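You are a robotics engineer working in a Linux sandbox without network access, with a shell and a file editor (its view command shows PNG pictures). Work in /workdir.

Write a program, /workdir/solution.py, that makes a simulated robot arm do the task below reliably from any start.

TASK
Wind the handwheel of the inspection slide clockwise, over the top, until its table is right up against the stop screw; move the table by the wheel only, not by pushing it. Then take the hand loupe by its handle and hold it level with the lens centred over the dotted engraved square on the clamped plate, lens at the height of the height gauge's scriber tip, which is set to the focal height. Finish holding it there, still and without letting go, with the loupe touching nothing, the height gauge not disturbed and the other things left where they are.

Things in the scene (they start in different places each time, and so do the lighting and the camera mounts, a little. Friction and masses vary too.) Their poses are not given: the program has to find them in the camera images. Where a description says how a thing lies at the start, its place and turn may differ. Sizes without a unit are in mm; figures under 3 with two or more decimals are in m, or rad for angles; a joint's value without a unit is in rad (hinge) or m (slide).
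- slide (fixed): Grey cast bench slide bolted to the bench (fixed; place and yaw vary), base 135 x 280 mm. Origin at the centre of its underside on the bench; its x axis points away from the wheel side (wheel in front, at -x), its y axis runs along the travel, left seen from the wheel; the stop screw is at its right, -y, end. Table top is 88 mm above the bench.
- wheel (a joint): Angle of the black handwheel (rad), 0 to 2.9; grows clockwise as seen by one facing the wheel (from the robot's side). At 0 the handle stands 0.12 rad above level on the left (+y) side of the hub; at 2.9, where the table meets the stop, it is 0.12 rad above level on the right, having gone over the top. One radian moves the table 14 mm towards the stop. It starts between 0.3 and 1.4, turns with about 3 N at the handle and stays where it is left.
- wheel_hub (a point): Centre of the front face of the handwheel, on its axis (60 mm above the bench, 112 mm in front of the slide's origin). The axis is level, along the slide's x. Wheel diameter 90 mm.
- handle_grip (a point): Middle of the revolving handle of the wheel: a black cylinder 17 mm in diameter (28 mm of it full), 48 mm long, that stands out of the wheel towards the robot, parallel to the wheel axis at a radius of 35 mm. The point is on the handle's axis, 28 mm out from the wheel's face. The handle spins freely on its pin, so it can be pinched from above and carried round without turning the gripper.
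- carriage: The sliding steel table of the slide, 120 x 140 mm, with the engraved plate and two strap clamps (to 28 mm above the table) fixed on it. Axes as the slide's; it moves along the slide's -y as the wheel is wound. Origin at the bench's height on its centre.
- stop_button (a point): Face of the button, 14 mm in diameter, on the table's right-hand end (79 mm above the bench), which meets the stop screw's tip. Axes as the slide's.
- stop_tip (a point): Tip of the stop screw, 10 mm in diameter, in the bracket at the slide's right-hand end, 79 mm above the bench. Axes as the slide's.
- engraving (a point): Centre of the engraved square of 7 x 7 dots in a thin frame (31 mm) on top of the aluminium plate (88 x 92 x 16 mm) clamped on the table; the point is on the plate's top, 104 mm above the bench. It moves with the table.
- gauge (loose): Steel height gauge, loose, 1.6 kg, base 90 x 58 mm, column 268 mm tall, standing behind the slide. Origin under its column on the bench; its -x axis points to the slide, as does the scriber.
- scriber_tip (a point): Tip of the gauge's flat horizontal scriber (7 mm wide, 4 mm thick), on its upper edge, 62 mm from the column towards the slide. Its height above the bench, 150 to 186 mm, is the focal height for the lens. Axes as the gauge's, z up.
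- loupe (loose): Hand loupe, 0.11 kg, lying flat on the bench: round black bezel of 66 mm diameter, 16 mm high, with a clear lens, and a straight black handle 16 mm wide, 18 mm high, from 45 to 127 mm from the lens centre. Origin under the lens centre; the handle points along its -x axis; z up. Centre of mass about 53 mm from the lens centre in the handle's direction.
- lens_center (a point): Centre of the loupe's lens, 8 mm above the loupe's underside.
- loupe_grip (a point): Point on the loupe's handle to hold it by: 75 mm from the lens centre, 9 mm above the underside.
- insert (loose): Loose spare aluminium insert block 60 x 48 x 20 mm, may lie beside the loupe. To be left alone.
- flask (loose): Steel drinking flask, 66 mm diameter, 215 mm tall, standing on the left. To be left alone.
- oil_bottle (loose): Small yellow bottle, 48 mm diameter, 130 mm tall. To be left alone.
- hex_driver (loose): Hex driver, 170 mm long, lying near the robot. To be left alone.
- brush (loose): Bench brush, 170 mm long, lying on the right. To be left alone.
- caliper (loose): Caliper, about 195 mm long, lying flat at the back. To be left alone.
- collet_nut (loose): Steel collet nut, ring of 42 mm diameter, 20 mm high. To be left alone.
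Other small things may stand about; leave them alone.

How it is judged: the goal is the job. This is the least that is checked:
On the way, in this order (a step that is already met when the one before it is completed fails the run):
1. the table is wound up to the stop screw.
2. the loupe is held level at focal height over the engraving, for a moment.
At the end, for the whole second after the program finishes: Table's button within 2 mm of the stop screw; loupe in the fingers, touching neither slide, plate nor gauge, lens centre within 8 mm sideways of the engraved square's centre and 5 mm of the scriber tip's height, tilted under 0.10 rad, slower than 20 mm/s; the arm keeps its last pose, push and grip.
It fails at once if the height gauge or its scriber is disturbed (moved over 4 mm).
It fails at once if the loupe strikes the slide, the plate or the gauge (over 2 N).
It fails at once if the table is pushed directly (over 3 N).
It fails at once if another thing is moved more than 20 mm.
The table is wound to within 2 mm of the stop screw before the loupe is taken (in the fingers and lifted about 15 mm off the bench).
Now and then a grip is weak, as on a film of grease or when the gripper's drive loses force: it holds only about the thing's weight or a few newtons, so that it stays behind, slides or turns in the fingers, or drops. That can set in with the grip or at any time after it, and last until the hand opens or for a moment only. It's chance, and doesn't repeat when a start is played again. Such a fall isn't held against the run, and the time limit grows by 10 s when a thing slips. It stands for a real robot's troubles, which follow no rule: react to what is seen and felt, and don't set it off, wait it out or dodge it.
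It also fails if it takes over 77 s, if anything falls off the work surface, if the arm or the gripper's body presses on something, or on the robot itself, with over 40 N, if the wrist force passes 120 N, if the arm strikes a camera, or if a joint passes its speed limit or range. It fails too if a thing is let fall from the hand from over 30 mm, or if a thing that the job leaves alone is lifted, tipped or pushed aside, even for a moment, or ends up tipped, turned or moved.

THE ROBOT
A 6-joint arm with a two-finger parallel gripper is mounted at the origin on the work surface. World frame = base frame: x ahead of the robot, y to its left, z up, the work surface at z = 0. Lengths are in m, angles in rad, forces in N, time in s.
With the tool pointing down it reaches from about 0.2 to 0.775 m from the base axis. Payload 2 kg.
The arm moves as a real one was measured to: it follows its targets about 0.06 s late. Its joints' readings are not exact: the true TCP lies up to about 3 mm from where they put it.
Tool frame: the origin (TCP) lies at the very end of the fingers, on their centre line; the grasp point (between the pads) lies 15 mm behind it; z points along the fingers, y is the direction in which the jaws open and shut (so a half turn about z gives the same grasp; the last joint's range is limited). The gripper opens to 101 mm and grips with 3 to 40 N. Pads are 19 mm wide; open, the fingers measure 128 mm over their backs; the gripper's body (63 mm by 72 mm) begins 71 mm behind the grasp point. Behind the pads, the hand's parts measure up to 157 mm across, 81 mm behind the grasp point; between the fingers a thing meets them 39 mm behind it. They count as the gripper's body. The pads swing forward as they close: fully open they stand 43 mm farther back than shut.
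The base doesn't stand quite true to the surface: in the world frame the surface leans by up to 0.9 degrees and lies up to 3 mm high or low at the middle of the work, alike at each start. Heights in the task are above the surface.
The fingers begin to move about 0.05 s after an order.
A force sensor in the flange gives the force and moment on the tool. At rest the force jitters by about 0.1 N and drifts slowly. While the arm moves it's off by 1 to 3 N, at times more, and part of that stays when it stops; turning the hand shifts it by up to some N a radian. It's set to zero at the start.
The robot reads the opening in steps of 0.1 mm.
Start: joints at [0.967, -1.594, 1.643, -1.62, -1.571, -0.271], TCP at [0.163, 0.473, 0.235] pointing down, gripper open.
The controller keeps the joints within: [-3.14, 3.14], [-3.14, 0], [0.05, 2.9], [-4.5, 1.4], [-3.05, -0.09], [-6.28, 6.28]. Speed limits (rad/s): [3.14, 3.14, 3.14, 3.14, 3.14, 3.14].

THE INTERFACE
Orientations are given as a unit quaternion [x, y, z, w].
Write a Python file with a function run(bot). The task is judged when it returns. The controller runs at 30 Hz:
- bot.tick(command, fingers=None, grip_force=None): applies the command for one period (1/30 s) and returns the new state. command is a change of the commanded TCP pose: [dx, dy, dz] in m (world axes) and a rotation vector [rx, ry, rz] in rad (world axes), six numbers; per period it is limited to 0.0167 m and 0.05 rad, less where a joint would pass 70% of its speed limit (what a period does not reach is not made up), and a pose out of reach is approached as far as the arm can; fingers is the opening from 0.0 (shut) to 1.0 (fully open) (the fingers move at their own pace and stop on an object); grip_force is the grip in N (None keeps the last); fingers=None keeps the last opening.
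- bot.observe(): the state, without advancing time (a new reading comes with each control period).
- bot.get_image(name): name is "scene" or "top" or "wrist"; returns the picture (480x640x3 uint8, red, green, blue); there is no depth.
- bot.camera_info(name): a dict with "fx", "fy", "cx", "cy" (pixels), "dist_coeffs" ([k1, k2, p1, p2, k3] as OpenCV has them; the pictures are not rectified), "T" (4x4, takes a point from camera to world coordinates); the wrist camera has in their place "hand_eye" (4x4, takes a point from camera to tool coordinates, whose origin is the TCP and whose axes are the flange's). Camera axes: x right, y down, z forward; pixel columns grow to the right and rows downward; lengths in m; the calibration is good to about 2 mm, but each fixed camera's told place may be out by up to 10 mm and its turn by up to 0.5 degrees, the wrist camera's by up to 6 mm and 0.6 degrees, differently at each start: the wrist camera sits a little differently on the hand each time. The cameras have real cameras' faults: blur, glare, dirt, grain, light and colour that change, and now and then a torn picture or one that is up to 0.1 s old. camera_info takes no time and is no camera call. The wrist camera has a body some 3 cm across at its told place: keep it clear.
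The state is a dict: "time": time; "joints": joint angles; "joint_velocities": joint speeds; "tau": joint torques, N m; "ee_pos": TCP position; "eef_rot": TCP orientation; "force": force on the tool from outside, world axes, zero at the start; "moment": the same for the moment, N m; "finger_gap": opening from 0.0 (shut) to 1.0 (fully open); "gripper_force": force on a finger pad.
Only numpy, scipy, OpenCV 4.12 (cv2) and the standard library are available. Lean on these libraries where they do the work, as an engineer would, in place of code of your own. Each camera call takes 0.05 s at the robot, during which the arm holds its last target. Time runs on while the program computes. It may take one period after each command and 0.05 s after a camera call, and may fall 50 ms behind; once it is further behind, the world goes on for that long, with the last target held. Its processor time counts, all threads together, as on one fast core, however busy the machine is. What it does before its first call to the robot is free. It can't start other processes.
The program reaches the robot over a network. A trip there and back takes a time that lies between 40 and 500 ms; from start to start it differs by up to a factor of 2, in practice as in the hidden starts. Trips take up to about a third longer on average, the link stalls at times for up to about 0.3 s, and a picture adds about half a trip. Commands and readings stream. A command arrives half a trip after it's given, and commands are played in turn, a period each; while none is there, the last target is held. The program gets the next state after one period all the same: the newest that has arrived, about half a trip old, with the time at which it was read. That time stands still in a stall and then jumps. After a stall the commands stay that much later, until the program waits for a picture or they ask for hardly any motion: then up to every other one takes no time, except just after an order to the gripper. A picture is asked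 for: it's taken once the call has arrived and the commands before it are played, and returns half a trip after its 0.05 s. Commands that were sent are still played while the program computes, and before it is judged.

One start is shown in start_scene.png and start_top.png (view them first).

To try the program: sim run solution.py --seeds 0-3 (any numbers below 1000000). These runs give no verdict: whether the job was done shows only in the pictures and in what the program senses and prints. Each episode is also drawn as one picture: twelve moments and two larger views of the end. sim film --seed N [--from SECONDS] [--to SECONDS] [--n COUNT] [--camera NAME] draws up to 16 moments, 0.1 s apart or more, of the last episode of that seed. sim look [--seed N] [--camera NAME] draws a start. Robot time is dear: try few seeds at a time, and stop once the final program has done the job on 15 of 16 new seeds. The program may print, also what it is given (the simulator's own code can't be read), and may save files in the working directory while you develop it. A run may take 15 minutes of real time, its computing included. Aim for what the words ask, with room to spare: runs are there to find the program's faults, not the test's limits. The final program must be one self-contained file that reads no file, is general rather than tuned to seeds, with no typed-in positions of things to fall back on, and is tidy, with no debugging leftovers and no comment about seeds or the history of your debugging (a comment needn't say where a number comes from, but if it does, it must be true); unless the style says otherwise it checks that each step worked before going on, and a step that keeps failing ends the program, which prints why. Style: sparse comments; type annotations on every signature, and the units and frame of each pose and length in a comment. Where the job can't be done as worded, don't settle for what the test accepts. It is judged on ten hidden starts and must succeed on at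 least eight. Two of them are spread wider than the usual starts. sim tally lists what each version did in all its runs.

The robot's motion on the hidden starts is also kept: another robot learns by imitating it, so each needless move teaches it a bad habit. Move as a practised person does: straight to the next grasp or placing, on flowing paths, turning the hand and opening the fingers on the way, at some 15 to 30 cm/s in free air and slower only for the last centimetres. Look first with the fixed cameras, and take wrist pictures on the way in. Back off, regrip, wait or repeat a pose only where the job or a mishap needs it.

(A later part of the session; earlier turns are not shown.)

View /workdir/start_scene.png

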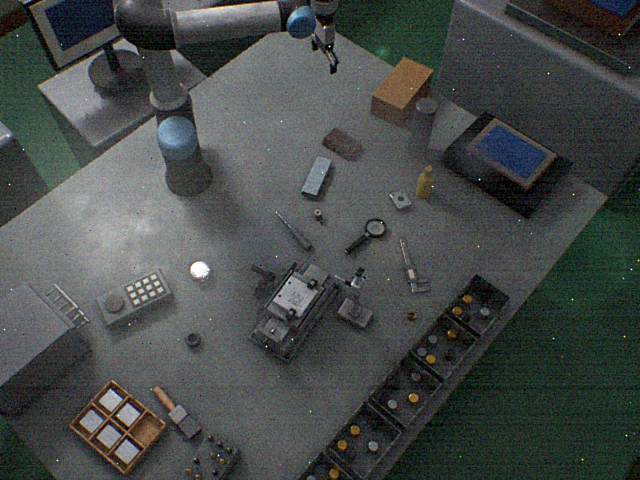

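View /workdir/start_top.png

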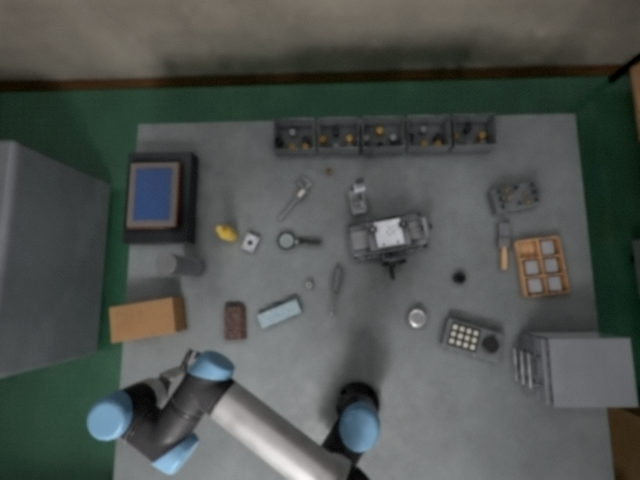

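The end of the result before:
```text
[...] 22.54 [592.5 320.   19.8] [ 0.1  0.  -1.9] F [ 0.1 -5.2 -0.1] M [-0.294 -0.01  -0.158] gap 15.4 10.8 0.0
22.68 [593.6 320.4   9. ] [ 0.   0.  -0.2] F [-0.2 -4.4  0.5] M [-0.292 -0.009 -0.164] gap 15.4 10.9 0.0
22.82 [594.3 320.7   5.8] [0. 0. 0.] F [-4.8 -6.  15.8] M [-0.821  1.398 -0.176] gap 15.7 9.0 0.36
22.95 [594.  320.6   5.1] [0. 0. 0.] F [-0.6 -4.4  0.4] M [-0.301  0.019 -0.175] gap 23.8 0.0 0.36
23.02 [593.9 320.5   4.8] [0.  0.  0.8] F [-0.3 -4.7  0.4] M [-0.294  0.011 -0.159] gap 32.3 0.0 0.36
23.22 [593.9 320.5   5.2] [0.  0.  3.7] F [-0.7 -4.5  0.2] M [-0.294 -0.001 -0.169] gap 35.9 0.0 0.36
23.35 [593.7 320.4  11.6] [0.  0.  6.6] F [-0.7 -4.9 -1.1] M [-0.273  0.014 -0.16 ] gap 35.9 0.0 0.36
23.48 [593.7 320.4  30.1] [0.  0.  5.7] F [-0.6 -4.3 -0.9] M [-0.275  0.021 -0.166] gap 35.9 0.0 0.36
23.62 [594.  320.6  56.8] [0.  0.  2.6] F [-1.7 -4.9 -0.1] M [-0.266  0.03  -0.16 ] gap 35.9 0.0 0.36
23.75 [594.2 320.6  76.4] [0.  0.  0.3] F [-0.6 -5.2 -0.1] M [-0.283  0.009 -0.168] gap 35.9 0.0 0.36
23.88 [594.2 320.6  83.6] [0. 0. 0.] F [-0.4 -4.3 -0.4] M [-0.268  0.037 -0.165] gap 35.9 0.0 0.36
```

```bash
cd /workdir; cat > t3.py <<'E'
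from util import *
import solution as S,time
out=[]
for k,sel in ((0,(13,15)),(5,None),(1,None),(12,None)):
  D=rec(k)
  ev=[e for e in D['ev'] if e[0]=='held_loupe']
  ev=[e for e in ev if e[1] in sel] if sel else ev[:2] if k==5 else ev[1:2]
  for n,i,x0,r in ev:
    _,im,s=D['im'][i];sh=S.Shot(im,D['info']['wrist'],Tof(s),D['he'],s['finger_gap']);y,q=sh.held_loupe(x0);print(k,i,((y-x0)[11:]*1e3).round(1),q[6]);sh.hand=[]
    out.append(overlay(sh,y,S.LOUPE_PARTS,(255*(im/255)**.6).astype(np.uint8),4)[620:1600,1040:1360])
save('m.png',grid(out,6))
E
python3 t3.py
```

View /workdir/m.png

```text
0 13 [ 0.6  0.3  0.2  5.7 13.4  0.9] 0.8705882352941177
0 15 [ -0.2   0.6  -0.    3.5 121.7   0.2] 0.8588235294117647
5 7 [ 0.2 -0.1  0.1  2.1 10.7  0.2] 0.935064935064935
5 8 [ -0.2  -0.   -0.1   3.5 177.4   0.1] 0.8271604938271605
1 8 [-0.6 -0.6  0.2  0.3  0.1  0.1] 0.8170731707317073
12 8 [-0.6 -0.4  0.1  1.3  5.8  0.4] 0.8589743589743589
```

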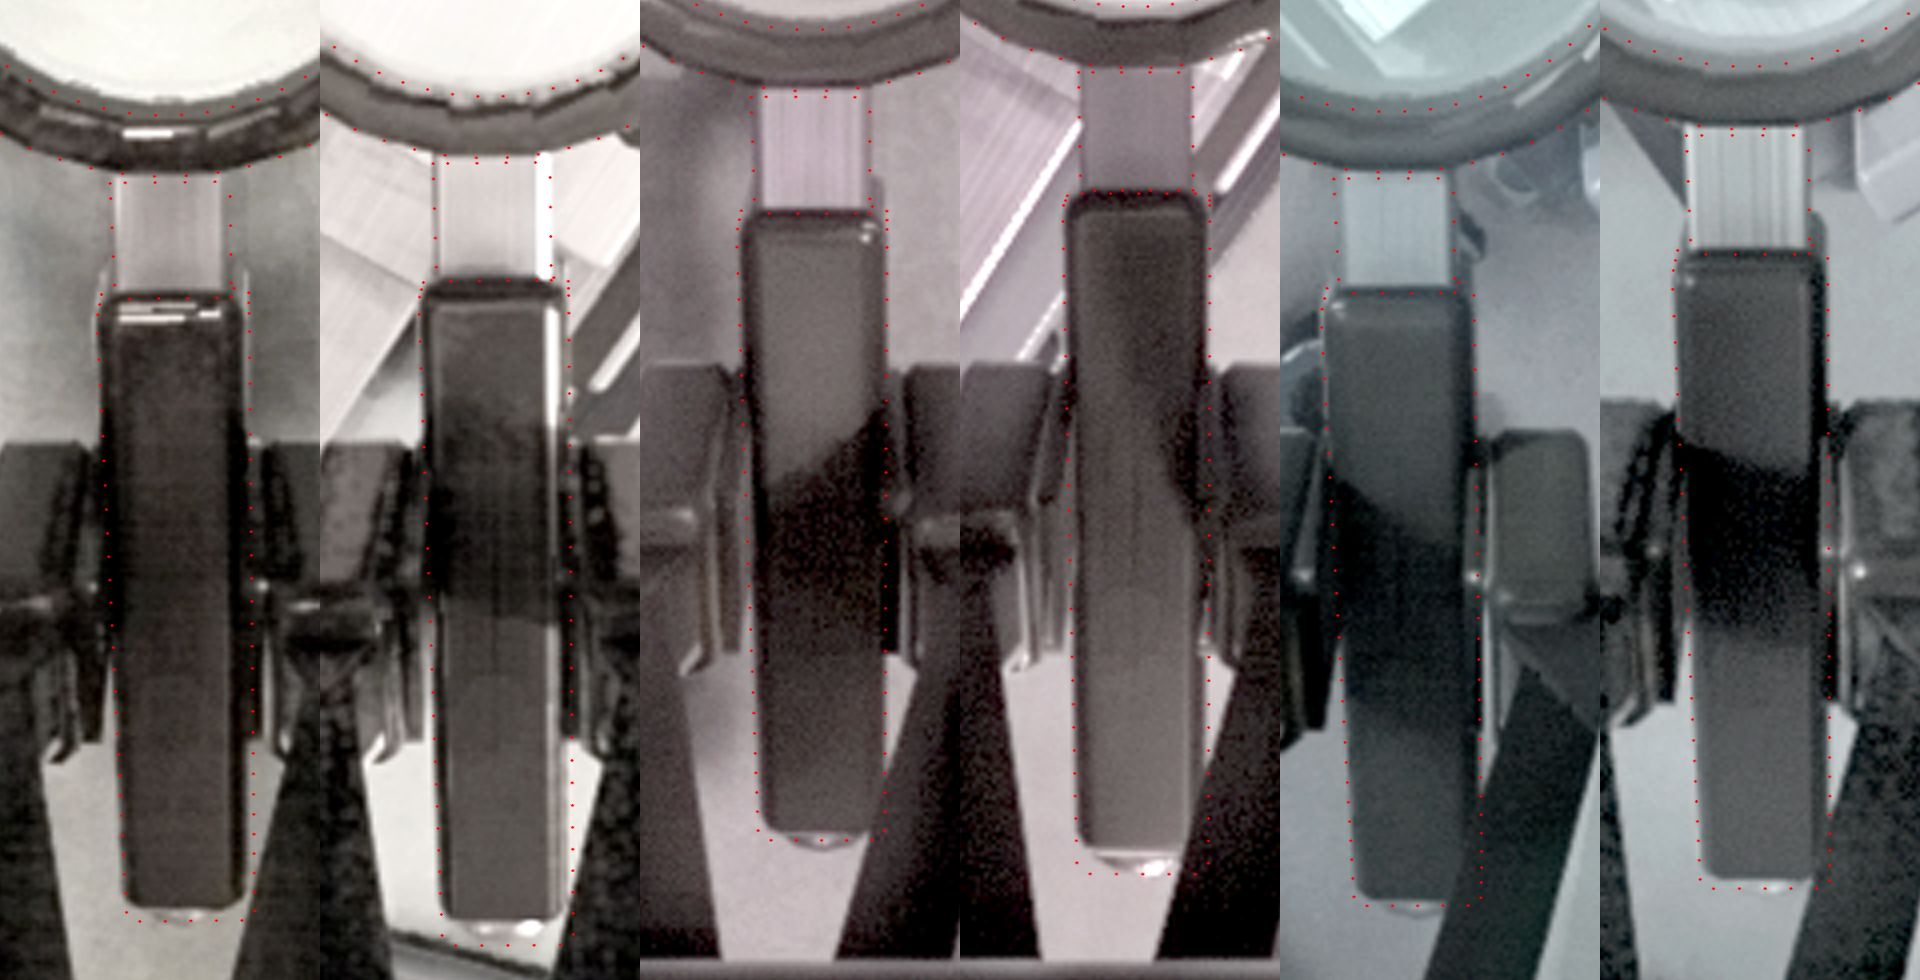

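```bash
cd /workdir; cat > solution.py <<'E'
"""Winds the inspection slide up to its stop, then holds the loupe at focal height over the engraving.

The fixed cameras place the things roughly; shape models fitted to the edges in wrist pictures place them exactly.
Lengths are in m and angles in rad unless a comment says otherwise. Frames are 4x4 matrices.
"""
from dataclasses import dataclass
from typing import Any, Callable, Sequence

import cv2
import numpy as np
from scipy.interpolate import BSpline
from scipy.ndimage import uniform_filter1d
from scipy.optimize import least_squares
from scipy.spatial import ConvexHull
from scipy.spatial.transform import Rotation

Array = np.ndarray
Frames = Callable[[Array], Array]  # parameters -> one body-to-camera frame per body
Ranges = dict[int, tuple[float, float]]  # parameter index -> (half range, step)

MM = 1e-3
BASE, TABLE, CRANK, GAUGE, CAP, SLIDER, LOUPE, HAND = range(8)  # bodies
BLACK, GREY, INLAY, STEEL, BRIGHT = 0.1, 0.4, 0.55, 0.6, 1.0  # shades; an inlay is lighter than all around it

# The scene is one vector: the table's pose (world), the wheel's angle, the gauge's place (slide frame),
# the scriber's height above the bench, and the pose of the loupe's grip point (world); m and rad.
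(TABLE_X, TABLE_Y, TABLE_Z, TABLE_YAW, TABLE_PITCH, TABLE_ROLL, ANGLE, GAUGE_X, GAUGE_Y, GAUGE_YAW, FOCUS,
 LOUPE_X, LOUPE_Y, LOUPE_Z, LOUPE_YAW, LOUPE_PITCH, LOUPE_ROLL, SIZE) = range(18)
TABLE_POSE, LOUPE_POSE, LOUPE_PLACE = slice(TABLE_X, ANGLE), slice(LOUPE_X, SIZE), slice(LOUPE_X, LOUPE_YAW)

STOP_ANGLE, HANDLE_LEAD = 2.9, 0.12  # rad
FEED = 14 * MM  # table travel per rad
TABLE_AT_STOP = -24 * MM  # y in the slide frame
HUB = np.array([-112, 0, 60]) * MM  # slide frame
CRANK_RADIUS, HANDLE_OUT = 35 * MM, 28 * MM  # grip point from the wheel's axis and from its face
ENGRAVING = np.array([6.2, -8.2, 0]) * MM  # table frame, at bench height
LOUPE_GRIP, LENS = np.array([-75, 0, 9]) * MM, np.array([0, 0, 8]) * MM  # loupe frame
OPENING = 101 * MM  # between the fully open pads

CELL = 4 * MM  # grid of the plan views
BENCH_X, BENCH_Y = np.arange(0.1, 0.95, CELL), np.arange(-0.65, 0.7, CELL)  # area searched; m, world

PERIOD = 1 / 30  # s
FAST, GENTLE, WINDING = 0.28, 0.05, 0.07  # m/s
ACCELERATION = 0.7  # m/s^2
PATH_WEIGHTS = np.array([1, 1, 1, 0.22, 0.3])  # m of travel that take as long as a unit of each hand coordinate
REACH = 0.74  # m from the base axis
CARRY_HEIGHT = 0.235  # m above the bench: even a loupe that swings down clears the slide
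WHEEL_DEPTH, LOUPE_DEPTH = 15 * MM, 4 * MM  # fingertips below the grip point
FORCE_LIMIT = 30.0  # N
TRIES = 4


class Failure(Exception):
    """A step that cannot be done."""


def pose(x: Sequence[float]) -> Array:
    """Frame from x, y, z (m) and yaw, pitch, roll (rad); missing values are zero."""
    x = np.r_[x, np.zeros(6 - len(x))]
    out = np.eye(4)
    out[:3, :3] = Rotation.from_euler("ZYX", x[3:]).as_matrix()
    out[:3, 3] = x[:3]
    return out


def apply(frame: Array, points: Any) -> Array:
    """Points (m) given in `frame`, expressed in its parent frame."""
    return np.asarray(points) @ frame[:3, :3].T + frame[:3, 3]


def shifted(frame: Array, offset: Any) -> Array:
    """The frame moved by `offset` (m, its own axes)."""
    out = frame.copy()
    out[:3, 3] = apply(frame, offset)
    return out


def wrap(angle: float) -> float:
    return (angle + np.pi) % (2 * np.pi) - np.pi


def grid(size: int, ranges: Ranges) -> Array:
    """All combinations of the given offsets to a vector of `size` parameters."""
    axes = [step * np.arange(-round(half / step), round(half / step) + 1) for half, step in ranges.values()]
    out = np.zeros((int(np.prod([len(axis) for axis in axes])), size))
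    for index, values in zip(ranges, np.meshgrid(*axes)):
        out[:, index] = values.ravel()
    return out


# ---------------------------------------------------------------- shape models


@dataclass
class Edges:
    """Samples on a model's edges; m, each in the frame of its body."""

    points: Array
    tangents: Array  # unit; a signed edge has its dark side to the right in the picture
    signed: Array
    body: Array
    part: Array

    def __getitem__(self, keep: Any) -> "Edges":
        return Edges(*(field[keep] for field in vars(self).values()))

    def placed(self, frames: Array, ahead: float = 0.0) -> Array:
        """The samples in the camera frame (m), moved `ahead` (m) along their edges."""
        own = frames[self.body]
        return np.einsum("nij,nj->ni", own[:, :3, :3], self.points + ahead * self.tangents) + own[:, :3, 3]


class Part:
    """A convex piece of a body, from its corners (mm, body frame); one that is not traced only hides others."""

    def __init__(self, body: int, shade: float, corners: Array, traced: bool) -> None:
        self.body, self.shade, self.corners = body, shade, corners * MM
        self.centre = self.corners.mean(axis=0)
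        self.radius = np.linalg.norm(self.corners - self.centre, axis=1).max()
        hull = ConvexHull(self.corners)
        self.planes = np.unique(hull.equations.round(6), axis=0)
        self.samples = np.reshape(self.sample_edges(hull) if traced else [], (-1, 4, 3))

    def sample_edges(self, hull: ConvexHull) -> list[tuple[Array, ...]]:
        """Point (m, body frame), tangent and the two face normals, about every 3 mm along each edge."""
        samples = []
        for face, (vertices, neighbours) in enumerate(zip(hull.simplices, hull.neighbors)):
            for k, other in enumerate(neighbours):
                left, right = hull.equations[face, :3], hull.equations[other, :3]
                if face < other and left @ right < 0.9999:
                    a, b = self.corners[np.delete(vertices, k)]
                    tangent = np.cross(left, right)
                    count = max(1, round(np.linalg.norm(b - a) / (3 * MM)))
                    samples += [(a + u * (b - a), tangent / np.linalg.norm(tangent), left, right)
                                for u in (np.arange(count) + 0.5) / count]
        return samples

    def crossing(self, eye: Array, rays: Array) -> Array:
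        """Share of each ray from `eye` (m, body frame) at which it enters the part; inf for a miss."""
        out = np.full(len(rays), np.inf)
        aim = self.centre - eye
        near = aim @ aim - (rays @ aim) ** 2 / np.einsum("ni,ni->n", rays, rays) < self.radius**2
        slope = self.planes[:, :3] @ rays[near].T
        reach = -(self.planes @ np.r_[eye, 1])[:, None] / np.where(slope == 0, 1e-12, slope)
        enter = np.where(slope < 0, reach, 0).max(axis=0)
        out[near] = np.where(enter < np.where(slope >= 0, reach, np.inf).min(axis=0), enter, np.inf)
        return out


def box(body: int, shade: float, *spans: tuple[float, float], traced: bool = True) -> Part:
    """Box from its x, y and z spans (mm, body frame)."""
    return Part(body, shade, np.array(np.meshgrid(*spans), float).reshape(3, -1).T, traced)


def turned(body: int, shade: float, axis: int, centre: tuple[float, float], *rings: tuple[float, float]) -> Part:
    """Round part along `axis` through `centre`, from rings of (place on the axis, radius); mm, body frame."""
    angles = np.linspace(0, 2 * np.pi, 32 if rings[0][1] > 20 else 16, endpoint=False)
    circle = np.c_[np.cos(angles), np.sin(angles)]
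    return Part(body, shade, np.vstack([np.insert(centre + r * circle, axis, at, axis=1) for at, r in rings]), True)


# The things' shapes as they show in pictures; mm, each part in the frame of its body.
SLIDE_PARTS = [
    box(BASE, GREY, (-67.5, 67.5), (-140, 140), (0, 9.7)),  # foot
    box(BASE, GREY, (-51.7, 51.7), (-130.3, 130.3), (11, 49)),  # bed
    box(BASE, STEEL, (-30.9, 30.9), (-120, 131.2), (62, 63.2)),  # guideway
    box(BASE, GREY, (-33.8, 33.8), (-132, -119.3), (48, 92)),  # stop bracket
    box(BASE, BLACK, (-85, -62), (-27, 27), (12, 70), traced=False),  # gear housing
    turned(BASE, BLACK, 0, (0, 60), (-109.5, 44.8), (-97.2, 44.8)),  # wheel
    turned(BASE, BLACK, 1, (0, 79.3), (-150, 8.8), (-143, 8.8)),  # stop screw's head
    *(turned(BASE, BLACK, 2, (x, y), (11, 6), (18, 6)) for x in (-58.2, 58.2) for y in (-128.8, 128.8)),  # bolts
    turned(CRANK, BLACK, 0, (0, 0), (-20.2, 5.9), (-14.4, 8.4), (12.7, 8.4), (24.3, 6.4)),  # handle
    box(TABLE, STEEL, (-59.6, 59.6), (-69.6, 69.6), (66.5, 88)),  # table
    *(box(TABLE, BLACK, (49.9 * s, 56.6 * s), (-70.7, 70.7), (88, 88.3)) for s in (-1, 1)),  # slots
    box(TABLE, BLACK, (-68, -60.1), (-95.4, 95.4), (73.8, 85.3)),  # rack
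    box(TABLE, BRIGHT, (-44, 44), (-46, 46), (88, 104)),  # plate
    *(turned(TABLE, BLACK, 2, (-36, y), (104, 3.8), (104.2, 3.8)) for y in (-24.1, 24.1)),  # holes
    *(box(TABLE, BLACK, (11.5, 29), (37.9 * s, 67.5 * s), (104.5, 110.6)) for s in (-1, 1)),  # clamps
    *(box(TABLE, BLACK, (11.5, 29), (61 * s, 67.5 * s), (88, 104.5), traced=False) for s in (-1, 1)),  # heels
    *(turned(TABLE, STEEL, 2, (20.2, 53.2 * s), (115.3, 5.8), (115.5, 5.8)) for s in (-1, 1)),  # clamp screws
]
GAUGE_PARTS = [
    box(GAUGE, STEEL, (-42.3, 44.6), (-29, 29), (0, 23.8)),  # base
    box(GAUGE, STEEL, (-14.4, 13), (-15, 15), (23.8, 40.2)),  # socket
    box(GAUGE, STEEL, (-4, 4), (-9.9, 9.9), (40.2, 261)),  # column
    box(CAP, BLACK, (-7.4, 7.4), (-11.3, 11.3), (260.8, 267.3)),
    box(SLIDER, STEEL, (-13.5, 9.6), (-16.1, 16.1), (-11.7, 31.1)),
    box(SLIDER, BLACK, (-38.3, -13.6), (-4.2, 4.2), (-8.8, -0.4)),  # scriber's holder
    box(SLIDER, STEEL, (-70.3, -38.3), (-3.5, 3.5), (-0.5, 0)),  # scriber's upper face
    turned(SLIDER, BLACK, 1, (2.1, 17.7), (17.2, 5.8), (26.3, 5.8)),  # locking knob
]
LOUPE_OUTLINE = [
    turned(LOUPE, BLACK, 2, (0, 0), (2, 32.8), (14, 32.8)),  # bezel
    box(LOUPE, BLACK, (-125.6, -47), (-7.6, 7.6), (9, 17)),  # handle
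]
# Shadows blur the outline of a lying loupe, but not its lens and its neck.
LOUPE_PARTS = [
    *LOUPE_OUTLINE,
    turned(LOUPE, INLAY, 2, (0, 0), (13.9, 26.4), (14.1, 26.4)),
    box(LOUPE, INLAY, (-45.5, -33), (-6, 6), (14.9, 15.1)),
]
# Outline of one fully open finger as the wrist camera sees it: line ends in mm, tool frame.
FINGER_OUTLINE = [
    ((8.3, -69.5, -87.7), (10.5, -61.7, -76.9)),
    ((10.5, -61.7, -76.9), (10.5, -61.8, -47.9)),
    ((10.5, -61.8, -47.9), (9.1, -50.6, -46.2)),
    ((9.1, -50.6, -46.2), (-9.2, -50.6, -46.1)),
    ((-9.2, -50.6, -46.1), (-9.7, -50.8, -60.7)),
    ((6.7, -54.0, -79.4), (6.9, -9.1, -89.4)),
]


def hand_parts(opening: float) -> list[Part]:
    """Boxes around the hand (mm, tool frame) at an opening from 0 to 1, for what it hides."""
    inner, tip = opening * OPENING / MM / 2, 3 - 46 * opening**3
    parts = [box(HAND, GREY, (-20, 7), (-80, 80), (-170, min(-88, tip - 33)), traced=False)]
    for s in (-1, 1):
        parts.append(box(HAND, GREY, (-12, 12), (s * (inner - 1), s * (inner + 16)), (tip - 40, tip), traced=False))
        parts.append(box(HAND, GREY, (-20, 13), (s * max(9, inner - 20), s * (inner + 32)), (-170, tip - 30),
                         traced=False))
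    return parts


def handle_point(angle: float) -> Array:
    """The grip point of the wheel's handle (m, slide frame) at a wheel angle (rad)."""
    return HUB + (-HANDLE_OUT, CRANK_RADIUS * np.cos(angle + HANDLE_LEAD), CRANK_RADIUS * np.sin(angle + HANDLE_LEAD))


def body_frames(x: Array, tool: Array = np.eye(4)) -> Array:
    """World frames (m) of all bodies for a scene vector."""
    table = pose(x[TABLE_POSE])
    base = shifted(table, (0, -TABLE_AT_STOP - FEED * (STOP_ANGLE - x[ANGLE]), 0))
    gauge = base @ pose([x[GAUGE_X], x[GAUGE_Y], 0, x[GAUGE_YAW]])
    return np.array([base, table, shifted(base, handle_point(x[ANGLE])), gauge, gauge,
                     shifted(gauge, (0, 0, x[FOCUS])), shifted(pose(x[LOUPE_POSE]), -LOUPE_GRIP), tool])


def wound(x: Array, angle: float) -> Array:
    """The scene vector with the wheel turned to `angle` (rad) and the table moved to suit."""
    out = x.copy()
    out[:3], out[ANGLE] = apply(pose(x[TABLE_POSE]), (0, FEED * (x[ANGLE] - angle), 0)), angle
    return out


def visible_edges(parts: list[Part], frames: Array) -> Edges:
    """The outlines and creases of the parts that the camera sees (frames: body to camera, m)."""
    to_body = np.linalg.inv(frames)
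    found = []
    for index, part in enumerate(parts):
        points, tangents, left, right = part.samples.transpose(1, 0, 2)
        sight = to_body[part.body, :3, 3] - points
        sees_left, sees_right = (sight * left).sum(1) > 0, (sight * right).sum(1) > 0
        signed = part.shade in (BLACK, INLAY)
        crease = sees_left & sees_right & ((left * right).sum(1) < 0.5) & (not signed)
        keep = (sees_left != sees_right) | crease
        tangents = np.where((sees_left != (part.shade == INLAY))[:, None], -tangents, tangents)
        found.append((points[keep], tangents[keep], *(np.full(keep.sum(), tag) for tag in (signed, part.body, index))))
    edges = Edges(*(np.concatenate(field) for field in zip(*found)))
    rays = edges.placed(frames)
    keep = rays[:, 2] > 0.03
    black = np.array([part.shade == BLACK for part in parts])[edges.part]
    for index, part in enumerate(parts):
        hit = part.crossing(to_body[part.body, :3, 3], rays @ to_body[part.body, :3, :3].T)
        black_on_black = black & np.isfinite(hit) & (part.shade == BLACK)
        keep &= (edges.part == index) | ~((hit < 0.997) | black_on_black)
    return edges[keep]


# ---------------------------------------------------------------- vision


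class View:
    """One picture and the camera that took it (camera frame: camera to world, m)."""

    def __init__(self, image: Array, info: dict[str, Any], camera: Array) -> None:
        self.info, self.camera, self.to_camera = info, camera, np.linalg.inv(camera)
        self.grey = cv2.cvtColor(image, cv2.COLOR_RGB2GRAY).astype(np.float32)
        self.slopes, coarse = self.gradient(0.8), self.gradient(1.6)
        size = np.hypot(coarse[..., 0], coarse[..., 1])
        self.faint = 3 * float(np.percentile(size[::4, ::4], 70)) + 1e-3  # slope that counts as half an edge
        self.directions = coarse / (size + self.faint)[..., None]

    def gradient(self, blur: float) -> Array:
        return cv2.merge(np.gradient(cv2.GaussianBlur(self.grey, (0, 0), blur))[::-1])

    def pixels(self, points: Array) -> Array:
        """Pixels of points given in the camera frame (m)."""
        info = self.info
        k1, k2, p1, p2, k3 = info["dist_coeffs"]
        x, y = points[..., 0] / points[..., 2], points[..., 1] / points[..., 2]
        r2 = x * x + y * y
        gain = 1 + r2 * (k1 + r2 * (k2 + r2 * k3)) + 2 * (p1 * y + p2 * x)
        return np.stack([info["fx"] * (x * gain + p2 * r2) + info["cx"],
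                         info["fy"] * (y * gain + p1 * r2) + info["cy"]], axis=-1)

    def inside(self, edges: Edges, frames: Array) -> Edges:
        at = self.pixels(edges.placed(frames))
        return edges[((at > 4) & (at < np.array(self.grey.shape[::-1]) - 5)).all(axis=1)]

    def trace(self, edges: Edges, frames: Array) -> tuple[Array, Array]:
        """Pixels of the samples and their unit normals, which point to the light side."""
        at = self.pixels(edges.placed(frames))
        along = self.pixels(edges.placed(frames, 0.1 * MM)) - at
        along /= np.linalg.norm(along, axis=1, keepdims=True) + 1e-12
        return at, np.c_[along[:, 1], -along[:, 0]]

    @staticmethod
    def response(field: Array, at: Array, normals: Array, signed: Array) -> Array:
        """A gradient field across the edges, at pixels of shape (trials, samples, 2)."""
        values = cv2.remap(field, at.astype(np.float32), None, cv2.INTER_LINEAR)
        across = values[..., 0] * normals[:, 0] + values[..., 1] * normals[:, 1]
        return np.where(signed, across, np.abs(across))

    def search(self, edges: Edges, frames: Frames, starts: Array, shifts: Array) -> tuple[Array, float]:
        """Best sum of a start and a shift, and its score; the shifts must be small enough to act linearly."""
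        edges = edges[:: max(1, len(edges.points) // 200)]
        weights = np.where(edges.signed, 1, 0.5).astype(np.float32)
        used = np.flatnonzero(shifts.any(axis=0))
        best = (starts[0], -np.inf)
        for start in starts:
            at, normals = self.trace(edges, frames(start))
            rates = [self.pixels(edges.placed(frames(start + nudge))) - at for nudge in 1e-4 * np.eye(len(start))[used]]
            trials = at.astype(np.float32) + np.tensordot(shifts[:, used] * 1e4, rates, 1).astype(np.float32)
            scores = self.response(self.directions, trials, normals.astype(np.float32), edges.signed) @ weights
            if scores.max() / weights.sum() > best[1]:
                best = (start + shifts[scores.argmax()], scores.max() / weights.sum())
        return best

    def match(self, edges: Edges, frames: Array, reach: float) -> tuple[Array, Array, Array]:
        """For each sample: the picture's edge within `reach` pixels, its normal, and its weight."""
        at, normals = self.trace(edges, frames)
        steps = np.arange(-reach, reach + 0.1, 0.5)
        across = self.response(self.slopes, at + steps[:, None, None] * normals, normals, edges.signed)
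        low, mid, high = across[:-2], across[1:-1], across[2:]
        peaks = np.where((mid > low) & (mid >= high), mid, 0) * (1 - 0.5 * (steps[1:-1, None] / reach) ** 2)
        pick = peaks.argmax(axis=0), np.arange(len(at))
        bend = np.minimum(low[pick] - 2 * mid[pick] + high[pick], -1e-6)
        offset = steps[1:-1][pick[0]] + np.clip(0.25 * (low[pick] - high[pick]) / bend, -0.25, 0.25)
        strength = np.maximum(peaks[pick], 0)
        weight = strength / (strength + self.faint) * np.where(edges.signed, 1, 0.6)
        return at + offset[:, None] * normals, normals, weight

    def fit(self, edges: Edges, frames: Frames, x: Array, prior: Array, spread: Array,
            reaches: Sequence[float]) -> tuple[Array, Array]:
        """Fits the parameters with a nonzero spread; returns them and each body's share of matched samples."""
        x, free = x.copy(), spread > 0

        def misfit(values: Array) -> Array:
            x[free] = values
            return ((self.pixels(edges.placed(frames(x))) - found) * normals).sum(axis=1)

        def residuals(values: Array) -> Array:
            error = misfit(values)
            softened = error / np.sqrt(1 + (error / (0.3 * reach)) ** 2)
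            return np.r_[weight * softened, (values - prior[free]) / spread[free]]

        for reach in reaches:
            found, normals, weight = self.match(edges, frames(x), reach)
            result = least_squares(residuals, x[free], x_scale=spread[free], method="lm", ftol=1e-3)
            good = (np.abs(misfit(result.x)) < 1) & (weight > 0.25)
        return x, np.bincount(edges.body, good, HAND + 1) / np.maximum(np.bincount(edges.body, None, HAND + 1), 15)


def calibrate_wrist(image: Array, info: dict[str, Any]) -> tuple[Array, float]:
    """Camera-to-tool frame (m) corrected on the open fingers, and the share of their outline that matched."""
    lines = np.array(FINGER_OUTLINE) * MM
    lines = np.vstack([lines, lines[:, ::-1] * (1, -1, 1)])
    spans = lines[:, 1] - lines[:, 0]
    points = (lines[:, :1] + np.linspace(0.15, 0.85, 10)[:, None] * spans[:, None]).reshape(-1, 3)
    tangents = np.repeat(spans / np.linalg.norm(spans, axis=1, keepdims=True), 10, axis=0)
    zeros = np.zeros(len(points), int)
    edges = Edges(points, tangents, zeros == 0, zeros, zeros)

    def frames(x: Array) -> Array:
        return np.linalg.inv(pose(x[:3]) @ info["hand_eye"] @ pose(np.r_[0, 0, 0, x[3:]]))[None]

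    view, told = View(image, info, np.eye(4)), np.zeros(6)
    x, _ = view.search(edges, frames, told[None], grid(6, {axis: (9 * MM, 1.2 * MM) for axis in range(3)}))
    x, matched = view.fit(edges, frames, x, told, np.repeat([2.5 * MM, 0.004], 3), (8, 5, 3))
    return np.linalg.inv(frames(x)[0]), matched[0]


def band_pass(picture: Array) -> Array:
    return cv2.GaussianBlur(picture, (0, 0), 0.8) - cv2.GaussianBlur(picture, (0, 0), 5)


def plan_view(view: View, height: float) -> Array:
    """The picture laid out on the level plane at `height` (m); rows run along world x, columns along y."""
    points = np.stack(np.meshgrid(BENCH_X, BENCH_Y, height, indexing="ij"), axis=-1)[:, :, 0]
    at = view.pixels(apply(view.to_camera, points)).astype(np.float32)
    return band_pass(np.log(cv2.remap(view.grey, at, None, cv2.INTER_LINEAR, borderMode=cv2.BORDER_REPLICATE) + 15))


def sketch(parts: list[Part], frames: Array, eye: Array, height: float, half: tuple[int, int]) -> Array:
    """Plan view of the parts from `eye`, `half` cells each way; m, world axes from the bench under its centre."""
    canvas = np.full((4 * half[0] + 2, 4 * half[1] + 2), 0.5, np.float32)
    placed = [(apply(frames[part.body], part.corners), part.shade) for part in parts]
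    for corners, shade in sorted(placed, key=lambda item: item[0][:, 2].max()):
        flat = eye[:2] + (corners[:, :2] - eye[:2]) * (eye[2] - height) / (eye[2] - corners[:, 2:])
        outline = cv2.convexHull((16 * (2 * (flat / CELL + half) + 0.5))[:, ::-1].astype(np.int32))
        cv2.fillConvexPoly(canvas, outline, shade, shift=4)
    return band_pass(np.log(cv2.resize(canvas, None, fx=0.5, fy=0.5, interpolation=cv2.INTER_AREA) + 0.1))


def find_on_bench(views: list[View], parts: list[Part], bodies: Array, height: float,
                  half: tuple[int, int], yaws: Array) -> tuple[Array, float]:
    """Place (x, y in m, yaw in rad; world) at which the fixed cameras best see the parts, and its score."""
    plans = [plan_view(view, height) for view in views]
    middle = np.array([BENCH_X.mean(), BENCH_Y.mean(), 0])
    best = (np.zeros(3), -np.inf)
    for yaw in yaws:
        frames = pose([0, 0, 0, yaw]) @ bodies
        maps = [cv2.matchTemplate(plan, sketch(parts, frames, view.camera[:3, 3] - middle, height, half),
                                  cv2.TM_CCOEFF_NORMED) for view, plan in zip(views, plans)]
        # The cameras may disagree by a few cells.
        joint = cv2.GaussianBlur(np.mean([cv2.dilate(m, np.ones((7, 7))) for m in maps], axis=0), (0, 0), 1.5)
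        if joint.max() > best[1]:
            row, column = np.unravel_index(joint.argmax(), joint.shape)
            best = (np.array([BENCH_X[row + half[0]], BENCH_Y[column + half[1]], yaw]), joint.max())
    return best


class Shot:
    """A wrist picture. Each fit returns the new scene vector and each body's share of matched edges."""

    def __init__(self, image: Array, info: dict[str, Any], tool: Array, hand_eye: Array, opening: float) -> None:
        self.view, self.tool, self.hand = View(image, info, tool @ hand_eye), tool, hand_parts(opening)

    def frames(self, x: Array) -> Array:
        return self.view.to_camera @ body_frames(x, self.tool)

    def edges(self, x: Array, parts: list[Part], *bodies: int) -> Edges:
        frames = self.frames(x)
        edges = self.view.inside(visible_edges(parts + self.hand, frames), frames)
        return edges[np.isin(edges.body, bodies)] if bodies else edges

    def search(self, starts: Array, edges: Edges, shifts: Ranges) -> tuple[Array, float]:
        if len(edges.points) < 20:
            return starts[0], -np.inf
        return self.view.search(edges, self.frames, starts, grid(SIZE, shifts))

    def fit(self, x: Array, edges: Edges, prior: Array, spread: dict[int, float],
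            reaches: Sequence[float] = (5, 3, 2)) -> tuple[Array, Array]:
        if len(edges.points) < 20:
            return x, np.zeros(HAND + 1)
        return self.view.fit(edges, self.frames, x, prior, np.array([spread.get(k, 0) for k in range(SIZE)]), reaches)

    def slide(self, prior: Array, doubt: float, others: Sequence[Part] = ()) -> tuple[Array, Array]:
        """Fits the slide's pose and wheel angle, given how far off (m) the table may be."""
        parts = [*SLIDE_PARTS, *others]
        x, _ = self.search(prior + grid(SIZE, {TABLE_YAW: (4 * doubt, 0.025)}), self.edges(prior, parts, TABLE),
                           {TABLE_X: (doubt, 1.5 * MM), TABLE_Y: (doubt, 1.5 * MM)})
        x, _ = self.search(x + grid(SIZE, {ANGLE: (min(0.8, doubt / FEED), 0.04)}), self.edges(x, parts, BASE, CRANK),
                           {TABLE_X: (MM, MM)})
        spread = {TABLE_X: doubt, TABLE_Y: doubt, TABLE_Z: 3 * MM, TABLE_YAW: 0.1, TABLE_PITCH: 0.01,
                  TABLE_ROLL: 0.01, ANGLE: 1.0}
        return self.fit(x, self.edges(x, parts, BASE, TABLE, CRANK), prior, spread)

    def wheel(self, prior: Array) -> tuple[Array, Array]:
        """Fits the slide after winding: its base is where it was, its wheel at any angle."""
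        starts = np.array([wound(prior, angle) for angle in np.arange(STOP_ANGLE, 0, -0.05)])
        x, _ = self.search(starts, self.edges(starts[0], SLIDE_PARTS, TABLE, CRANK),
                           {TABLE_X: (2 * MM, MM), TABLE_Y: (MM, MM), TABLE_Z: (2 * MM, 2 * MM)})
        return self.slide(x, 2 * MM)

    def gauge(self, prior: Array) -> tuple[Array, Array]:
        """Finds the gauge behind the slide and the height of its scriber."""
        parts, x = SLIDE_PARTS + GAUGE_PARTS, prior.copy()
        x[GAUGE_X:FOCUS + 1] = 0.145, 0.06, 0, 0.168  # middle of the ranges searched; m and rad, slide frame
        x, _ = self.search(x + grid(SIZE, {GAUGE_YAW: (0.36, 0.09)}), self.edges(x, parts, GAUGE, CAP),
                           {GAUGE_X: (0.027, 1.5 * MM), GAUGE_Y: (0.075, 1.5 * MM)})
        x, _ = self.search(x + grid(SIZE, {GAUGE_YAW: (0.09, 0.03)}), self.edges(x, parts, GAUGE, CAP, SLIDER),
                           {GAUGE_X: (2 * MM, MM), GAUGE_Y: (2 * MM, MM), FOCUS: (0.024, 1.5 * MM)})
        spread = {GAUGE_X: 0.01, GAUGE_Y: 0.01, GAUGE_YAW: 0.1, FOCUS: 0.02}
        return self.fit(x, self.edges(x, parts, GAUGE, CAP, SLIDER), x, spread, (4, 2))

    def loupe(self, prior: Array) -> tuple[Array, Array]:
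        """Fits the loupe lying on the bench."""
        x, _ = self.search(prior + grid(SIZE, {LOUPE_YAW: (0.24, 0.04)}), self.edges(prior, LOUPE_PARTS),
                           {LOUPE_X: (0.03, 1.5 * MM), LOUPE_Y: (0.03, 1.5 * MM)})
        spread = {LOUPE_X: 0.03, LOUPE_Y: 0.03, LOUPE_Z: 3 * MM, LOUPE_YAW: 0.2}
        return self.fit(x, self.edges(x, LOUPE_PARTS), prior, spread)

    def held_loupe(self, prior: Array) -> tuple[Array, Array]:
        """Fits the loupe in the fingers, where it may have turned about its grip point and slid."""
        sideways = {LOUPE_X: (3 * MM, MM), LOUPE_Y: (3 * MM, MM)}
        starts = prior + np.outer(np.arange(-0.1, 1.6, 0.1), np.eye(SIZE)[LOUPE_PITCH])
        x, _ = max((self.search(start[None], self.edges(start, LOUPE_OUTLINE),
                                {**sideways, LOUPE_Z: (3 * MM, 3 * MM), LOUPE_PITCH: (0.04, 0.02)})
                    for start in starts), key=lambda found: found[1])
        x, _ = self.search(x[None], self.edges(x, LOUPE_OUTLINE),
                           {**sideways, LOUPE_Z: (5 * MM, MM), LOUPE_PITCH: (0.075, 0.015)})
        spread = {LOUPE_X: 3 * MM, LOUPE_Y: 3 * MM, LOUPE_Z: 3 * MM, LOUPE_YAW: 0.02, LOUPE_PITCH: 0.5,
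                  LOUPE_ROLL: 0.01}
        return self.fit(x, self.edges(x, LOUPE_OUTLINE), prior, spread, (4, 2))


# ---------------------------------------------------------------- motion
# A hand pose is the TCP's x, y, z (m) and the yaw and pitch (rad) of the tool's x axis, in the world frame.
# At zero pitch the fingers point straight down. The wrist camera sits on the side of the tool's x axis.


def raised(hand: Array, height: float) -> Array:
    return hand + (0, 0, height, 0, 0)


def at_height(hand: Array, z: float) -> Array:
    return raised(hand, z - hand[2])


def curve(points: Sequence[Array]) -> Array:
    """Dense path from the first hand pose to the last that rounds the corners at the others."""
    degree = min(2, len(points) - 1)
    knots = np.r_[np.zeros(degree), np.linspace(0, 1, len(points) - degree + 1), np.ones(degree)]
    return BSpline(knots, np.array(points), degree)(np.linspace(0, 1, 400))


def paced(path: Array, speed: float, end_speed: float) -> Array:
    """One hand pose of the path per period, starting and ending smoothly; speeds in m/s."""
    lengths = np.linalg.norm(np.diff(path, axis=0) * PATH_WEIGHTS, axis=1) + 1e-12
    gone = np.cumsum(lengths) - lengths / 2
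    left = np.cumsum(lengths[::-1])[::-1] - lengths / 2
    speeds = np.minimum(np.sqrt(2 * ACCELERATION * np.minimum(gone, left)), np.minimum(speed, end_speed + 3 * left))
    times = np.r_[0, np.cumsum(lengths / speeds)]
    ticks = np.arange(-2, times[-1] / PERIOD + 3) * PERIOD
    hands = np.array([np.interp(ticks, times, column) for column in path.T]).T
    return uniform_filter1d(hands, 5, axis=0, mode="nearest")[1:]


class Arm:
    """Streams hand poses and finger orders to the robot."""

    def __init__(self, bot: Any) -> None:
        self.bot, self.state = bot, bot.observe()
        tool = self.tool()
        self.hand = np.r_[tool[:3, 3], np.arctan2(tool[1, 0], tool[0, 0]), 0]  # the commanded hand pose
        self.fingers, self.force = OPENING, 20.0  # ordered gap (m) and grip (N)

    def tool(self) -> Array:
        """Measured tool frame (m, world)."""
        out = pose(self.state["ee_pos"])
        out[:3, :3] = Rotation.from_quat(self.state["eef_rot"]).as_matrix()
        return out

    def gap(self) -> float:
        """Distance between the pads (m)."""
        return self.state["finger_gap"] * OPENING

    def holding(self) -> bool:
        return self.gap() > 8 * MM

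    def near_yaw(self, yaw: float) -> float:
        """The same heading (rad, world), reached by the shortest turn that the last joint allows."""
        yaw = self.hand[3] + wrap(yaw - self.hand[3])
        return yaw if abs(yaw) < 4.8 else wrap(yaw)

    def step(self, hand: Array) -> None:
        turn = Rotation.from_matrix(pose(hand)[:3, :3] @ pose(self.hand)[:3, :3].T).as_rotvec()
        self.state = self.bot.tick(np.r_[hand[:3] - self.hand[:3], turn], self.fingers / OPENING, self.force)
        self.hand = hand

    def wait(self, seconds: float) -> None:
        for _ in range(round(seconds / PERIOD)):
            self.step(self.hand)

    def follow(self, path: Array, speed: float, end_speed: float) -> bool:
        """Runs along a path of hand poses; stops and returns False on a hard contact or if the fingers fall shut."""
        calm = np.array(self.state["force"])
        for hand in paced(path, speed, end_speed):
            self.step(hand)
            if np.linalg.norm(self.state["force"] - calm) > FORCE_LIMIT or (self.fingers == 0 and not self.holding()):
                return False
        return True

    def move(self, *hands: Array, end_speed: float = FAST) -> bool:
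        return self.follow(curve([self.hand, *hands]), FAST, end_speed)

    def travel(self, *hands: Array) -> None:
        """Moves through what should be free air."""
        if not self.move(*hands):
            raise Failure("the hand met something on its way")

    def grip(self, width: float, force: float) -> bool:
        """Closes the fingers with `force` (N); True if they stop on something `width` (m) wide."""
        self.fingers, self.force = 0.0, force
        for _ in range(round(1.5 / PERIOD)):
            before = self.gap()
            self.step(self.hand)
            if abs(self.gap() - before) < 0.2 * MM and self.state["gripper_force"] > 2:
                break
        return abs(self.gap() - width) < 3 * MM

    def release(self, gap: float) -> None:
        """Opens the fingers to `gap` (m)."""
        self.fingers = gap
        self.wait(0.2)

    def picture(self, name: str) -> Array:
        image = self.bot.get_image(name)
        self.state = self.bot.observe()
        return image


# ---------------------------------------------------------------- the job


class Job:
    def __init__(self, bot: Any) -> None:
        self.arm = Arm(bot)
        self.start = self.arm.hand.copy()
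        self.cameras = {name: bot.camera_info(name) for name in ("top", "scene", "wrist")}
        self.hand_eye = np.array(self.cameras["wrist"]["hand_eye"])  # camera to tool, m
        self.x = np.zeros(SIZE)  # the scene vector
        self.x[ANGLE] = 0.85  # rad, middle of the range in which the wheel starts
        self.droop, self.sag = 0.0, 0.0  # how far the held loupe has turned (rad) and slid (m) down in the fingers

    def body(self, index: int) -> Array:
        return body_frames(self.x)[index]

    def fixed_views(self) -> list[View]:
        return [View(self.arm.picture(name), self.cameras[name], np.array(self.cameras[name]["T"]))
                for name in ("top", "scene")]

    def shot(self) -> Shot:
        """A wrist picture, taken once the arm is at rest."""
        arm = self.arm
        arm.wait(0.13)
        image = arm.picture("wrist")
        arm.hand = np.r_[arm.state["ee_pos"], arm.hand[3:]]
        return Shot(image, self.cameras["wrist"], arm.tool(), self.hand_eye, arm.state["finger_gap"])

    def spot_slide(self, views: list[View]) -> bool:
        bodies = body_frames(np.eye(SIZE)[ANGLE] * self.x[ANGLE])
        (x, y, yaw), score = find_on_bench(views, SLIDE_PARTS, bodies, 0.085, (46, 42), np.arange(-0.8, 0.81, 0.08))
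        self.x[TABLE_POSE] = x, y, 0, yaw, 0, 0
        return score > 0.3

    def spot_loupe(self, views: list[View], least_score: float) -> bool:
        middle = 0.047  # m from the lens to the middle of the loupe's length
        bodies = np.tile(pose([middle]), (HAND + 1, 1, 1))
        (x, y, yaw), score = find_on_bench(views, LOUPE_PARTS, bodies, 0.012, (23, 23), np.arange(36) * np.pi / 18)
        self.x[LOUPE_POSE] = *apply(pose([x, y, 0, yaw]), LOUPE_GRIP + (middle, 0, 0)), yaw, 0, 0
        return score > least_score

    def survey(self) -> None:
        """Finds the slide and the loupe with the fixed cameras and calibrates the wrist camera."""
        for _ in range(TRIES):
            views = self.fixed_views()
            if self.spot_slide(views) and self.spot_loupe(views, 0.45):
                break
        else:
            raise Failure("the fixed cameras do not show the slide and the loupe")
        for _ in range(TRIES):
            self.hand_eye, matched = calibrate_wrist(self.arm.picture("wrist"), self.cameras["wrist"])
            if matched > 0.55:
                return
        raise Failure("the wrist camera does not show the fingers")

    def measure(self) -> None:
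        """Takes in the slide and the scriber's height from the slide's left, on the way to the wheel."""
        for x, y in ((0.05, 0.05), (0.08, 0.09), (0.07, 0.0), (0.03, 0.12)):  # TCP; m, slide frame
            hand = np.r_[apply(self.body(BASE), (x, y, 0.29)), self.x[TABLE_YAW] + np.pi / 2, 0]
            hand[:2] *= min(1, REACH / np.hypot(*hand[:2]))
            self.arm.travel(hand)
            for _ in range(2):
                shot = self.shot()
                scene, matched = shot.slide(self.x, 0.024)
                if matched[TABLE] > 0.55:
                    self.x, matched = shot.gauge(scene)
                    if min(matched[CAP], matched[SLIDER]) > 0.45 and 0.146 < self.x[FOCUS] < 0.19:
                        return
        raise Failure("cannot measure the slide and the scriber's height")

    def see_slide(self, after_winding: bool) -> None:
        for _ in range(TRIES):
            shot = self.shot()
            scene, matched = shot.wheel(self.x) if after_winding else shot.slide(self.x, 6 * MM)
            if matched[TABLE] > 0.3 and matched[BASE] > 0.3:
                self.x = scene
                return
        raise Failure("the wrist camera does not show the slide")

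    def at_handle(self, angle: float) -> Array:
        """Hand pose that pinches the wheel's handle at a wheel angle (rad)."""
        return np.r_[apply(self.body(BASE), handle_point(angle) - (0, 0, WHEEL_DEPTH)), self.x[TABLE_YAW], 0]

    def wind(self) -> None:
        """Carries the handle over the top to the stop, and checks the table's place."""
        arm, gap, way_out = self.arm, 40 * MM, []
        for _ in range(TRIES):
            arm.fingers = gap
            arm.travel(*way_out, raised(self.at_handle(self.x[ANGLE]), 0.06))
            self.see_slide(after_winding=False)
            grasp = self.at_handle(self.x[ANGLE])
            if arm.move(raised(grasp, 0.03), grasp, end_speed=GENTLE) and arm.grip(17 * MM, 12):
                angles = np.linspace(self.x[ANGLE], STOP_ANGLE + 0.025, 100)  # a little past, to seat the table
                arm.follow(np.array([self.at_handle(angle) for angle in angles]), WINDING, 0.02)
            arm.release(gap)
            self.see_slide(after_winding=True)
            if FEED * (STOP_ANGLE - self.x[ANGLE]) < 0.7 * MM:
                return
            print(f"The wheel stands at {self.x[ANGLE]:.2f} rad; taking the handle again.")
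            way_out = [at_height(arm.hand, self.at_handle(np.pi / 2)[2] + 0.07)]
        raise Failure("the table does not reach the stop screw")

    def at_loupe(self) -> Array:
        """Hand pose that grips the lying loupe with its lens under the wrist camera."""
        return np.r_[self.x[LOUPE_PLACE] - (0, 0, LOUPE_DEPTH), self.arm.near_yaw(self.x[LOUPE_YAW]), 0]

    def reach_loupe(self) -> bool:
        """Goes over the loupe and places it exactly; False if it is not there."""
        arm, hover = self.arm, raised(self.at_loupe(), 0.08)
        if np.linalg.norm((hover - arm.hand) * PATH_WEIGHTS) > 0.12:
            height = max(0.17, arm.hand[2])  # m, over the slide and the bottle
            arm.travel(at_height(arm.hand, height), at_height(hover, height), hover)
        else:
            arm.travel(at_height(arm.hand, hover[2]), hover)
        for _ in range(2):
            scene, matched = self.shot().loupe(self.x)
            if matched[LOUPE] > 0.45:
                self.x = scene
                return True
        return False

    def find_loupe_again(self) -> None:
        """Looks with the fixed cameras, moving the arm out of their way if need be."""
        arm = self.arm
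        print("The loupe is not where it was; looking for it.")
        if not self.spot_loupe(self.fixed_views(), 0.6):
            arm.travel(at_height(arm.hand, 0.3), np.r_[self.start[:2], 0.3, arm.hand[3], 0])
            if not self.spot_loupe(self.fixed_views(), 0.45):
                raise Failure("the loupe is nowhere on the bench")

    def see_held_loupe(self, shot: Shot) -> float:
        """Fits the loupe in the hand; returns how far (rad) it has turned since the last look, inf if unseen."""
        hand = self.arm.hand
        self.x[LOUPE_POSE] = *apply(pose(hand), (0, 0, LOUPE_DEPTH)), *hand[3:], 0
        scene, matched = shot.held_loupe(self.x)
        if matched[LOUPE] < 0.4 or not self.arm.holding():
            return np.inf
        before = self.droop
        self.droop, self.sag = scene[LOUPE_PITCH] - hand[4], self.x[LOUPE_Z] - scene[LOUPE_Z]
        self.x = scene
        return abs(self.droop - before)

    def lift(self) -> bool:
        """Lifts the gripped loupe off the bench; True if it comes along level."""
        self.droop, self.sag = 0.0, 0.0
        if not self.arm.move(raised(self.arm.hand, 0.025)):
            return False
        return any(np.isfinite(self.see_held_loupe(self.shot())) for _ in range(2)) and abs(self.droop) < 0.06

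    def at_focus(self, yaw: float) -> Array:
        """Hand pose at a yaw (rad) that holds the lens level over the engraving at focal height."""
        hand = self.arm.hand
        pitch = -self.droop if abs(self.x[LOUPE_PITCH]) > 0.04 else hand[4]
        lens = apply(np.linalg.inv(pose(hand)) @ self.body(LOUPE), LENS)  # m, in the hand's frame
        target = apply(self.body(TABLE), ENGRAVING + (0, 0, self.x[FOCUS]))  # m, world
        return np.r_[target - apply(pose([0, 0, 0, yaw, pitch]), lens), yaw, pitch]

    def lane(self, start: Array, end: Array) -> list[Array]:
        """Hand poses at carrying height between two others, wide of the gauge."""
        base, middle = self.body(BASE), (start + end) / 2
        x, y, _ = apply(np.linalg.inv(base), middle[:3])  # m, slide frame
        middle[:3] = apply(base, (min(x, -0.075), y, CARRY_HEIGHT))
        return [at_height(start, middle[2]), middle, at_height(end, middle[2])]

    def present(self) -> bool:
        """Carries the loupe to the focal point; False if it has to be taken again."""
        arm = self.arm
        heading = wrap(arm.hand[3] - self.x[TABLE_YAW])
        yaw = arm.hand[3] - heading + np.clip(heading, -1, 1)  # keeps the hand on the side away from the gauge
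        if not arm.move(*self.lane(arm.hand, self.at_focus(yaw))):
            return False
        slipping = False
        for _ in range(3 * TRIES):
            shot = self.shot()
            gap, slipped = arm.gap(), self.see_held_loupe(shot) > 0.03
            if (slipped and slipping) or abs(self.droop) > 0.5 or self.sag > 7 * MM or not arm.holding():
                return False
            slipping = slipped
            if slipping:  # if it now sits firm, the wrist can level it
                continue
            scene, matched = shot.slide(self.x, 6 * MM, LOUPE_OUTLINE)
            if matched[TABLE] < 0.35:
                continue
            self.x = scene
            goal = self.at_focus(yaw)
            error = goal - arm.hand
            if np.hypot(*error[:2]) < 3 * MM and abs(error[2]) < 2 * MM and abs(error[4]) < 0.04:
                arm.wait(PERIOD)
                if abs(arm.gap() - gap) < 0.25 * MM:
                    return True
            elif not arm.move(goal, end_speed=GENTLE):
                return False
        raise Failure("cannot settle the lens over the engraving")

    def put_down(self, grasp: Array) -> None:
        """Rocks a loupe that has turned in the fingers flat onto the bench, back to the hand pose `grasp`."""
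        arm = self.arm
        rim = 0.108  # m from the grip point to the far side of the bezel
        ahead = np.array([np.cos(grasp[3]), np.sin(grasp[3]), 0, 0, 0])
        rocking = [raised(grasp + rim * (1 - np.cos(pitch)) * ahead, rim * np.sin(pitch) + max(self.sag, 0) + MM)
                   for pitch in np.linspace(np.clip(self.droop + 0.3, 0.3, 1.4), 0, 4)]
        if np.hypot(*(arm.hand - grasp)[:2]) > 0.03:
            arm.move(*self.lane(arm.hand, rocking[0]), rocking[0])
        else:
            rocking = rocking[-1:]
        if arm.holding():
            arm.force = 8.0  # N, light enough for the bench to turn the loupe
            arm.move(*rocking, end_speed=GENTLE)

    def hold_loupe(self) -> None:
        arm = self.arm
        arm.fingers = gap = 36 * MM
        for _ in range(TRIES + 1):
            if not self.reach_loupe():
                self.find_loupe_again()
                continue
            lying, grasp = self.x[LOUPE_POSE].copy(), self.at_loupe()
            if arm.move(raised(grasp, 0.04), grasp, end_speed=GENTLE) and arm.grip(15 * MM, 35):
                if self.lift() and self.present():
                    return
                print("The loupe slipped in the fingers; taking it again.")
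                if arm.holding():
                    self.put_down(grasp)
            arm.release(gap)
            self.x[LOUPE_POSE] = lying
            if np.linalg.norm((arm.hand - grasp)[:3]) > 0.06:
                self.find_loupe_again()
        raise Failure("cannot take and hold the loupe")


def run(bot: Any) -> None:
    job = Job(bot)
    try:
        job.survey()
        job.measure()
        job.wind()
        job.hold_loupe()
    except Failure as failure:
        print(f"Stopped: {failure}.")
    else:
        print(f"Holding the lens over the engraving, {job.x[FOCUS] / MM:.1f} mm above the bench.")
E
cat > t3.py <<'E'
from util import *
import solution as S,time
for k in (0,5,1,12):
  D=rec(k)
  for n,i,x0,r in D['ev']:
    if n!='held_loupe': continue
    t=time.time();_,im,s=D['im'][i];sh=S.Shot(im,D['info']['wrist'],Tof(s),D['he'],s['finger_gap']);y,q=sh.held_loupe(x0)
    L=lambda x:S.apply(S.body_frames(x)[6],S.LENS)
    print(k,i,((y-x0)[11:]*1e3).round(1),q[6].round(2),((L(y)-L(r[0]))*1e3).round(1),round(time.time()-t,2))
E
OPENCV_FOR_THREADS_NUM=1 python3 t3.py
```

```text
0 13 [ 0.8 -0.1 -0.3  0.2  5.2  0.7] 0.93 [ -88.8  624.7 -215. ] 0.25
0 14 [ 0.1  0.7  0.  -0.8  5.7 -1.2] 0.68 [-0.2  1.  -4.6] 0.21
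0 15 [ 0.   1.  -1.8 -1.5 97.5  0.4] 0.89 [  91.3 -619.8  150.6] 0.13
0 17 [ 0.8 -0.   0.1 -0.1  8.7  0.7] 0.94 [ -90.8  621.8 -210.7] 0.13
0 18 [ 0.1  0.8  0.1 -1.7  7.1  0.4] 0.72 [-0.1  1.  -4.8] 0.13
0 19 [ 0.1  0.8  0.1 -1.1  8.8  0.4] 0.85 [-0.3  0.7 -0.3] 0.13
0 20 [ 0.1  0.8  0.1 -1.   7.9  0.4] 0.78 [-0.3  0.7 -0.2] 0.13
5 7 [ 0.1 -0.   0.4  3.9 14.   0.3] 0.93 [-0.  0.  0.] 0.23
5 8 [ -0.1   0.4  -2.1  -0.2 150.7   0.1] 0.82 [ 0. -0.  0.] 0.15
5 10 [ 0.1  0.   0.7  4.7 12.   0.1] 0.93 [-0.  0.  0.] 0.12
5 11 [ 0.   0.2  0.5  3.  13.9  0.3] 0.84 [-0.  0.  0.] 0.13
5 12 [-0.   0.2  0.6  2.6 14.4  0.6] 0.88 [-0.  0. -0.] 0.17
1 7 [-0.6 -0.8  0.4  1.6  6.3  0.1] 0.93 [-0. -0. -0.] 0.29
1 8 [-0.5 -0.7  0.6  1.6  5.1 -0.4] 0.88 [ 0. -0. -0.] 0.18
1 9 [-0.5 -0.6  0.6  1.3  5.1  0.2] 0.92 [ 0. -0. -0.] 0.2
12 7 [ 0.6 -0.3 -0.   3.4  2.8  0.7] 0.94 [0.  0.  0.1] 0.19
12 8 [-0.6 -0.4  0.3  1.9  6.7 -1.7] 0.87 [-0.   0.   0.1] 0.13
12 9 [-0.5 -0.4  0.3  1.5  7.6 -0.7] 0.84 [-0.  0.  0.] 0.25
```

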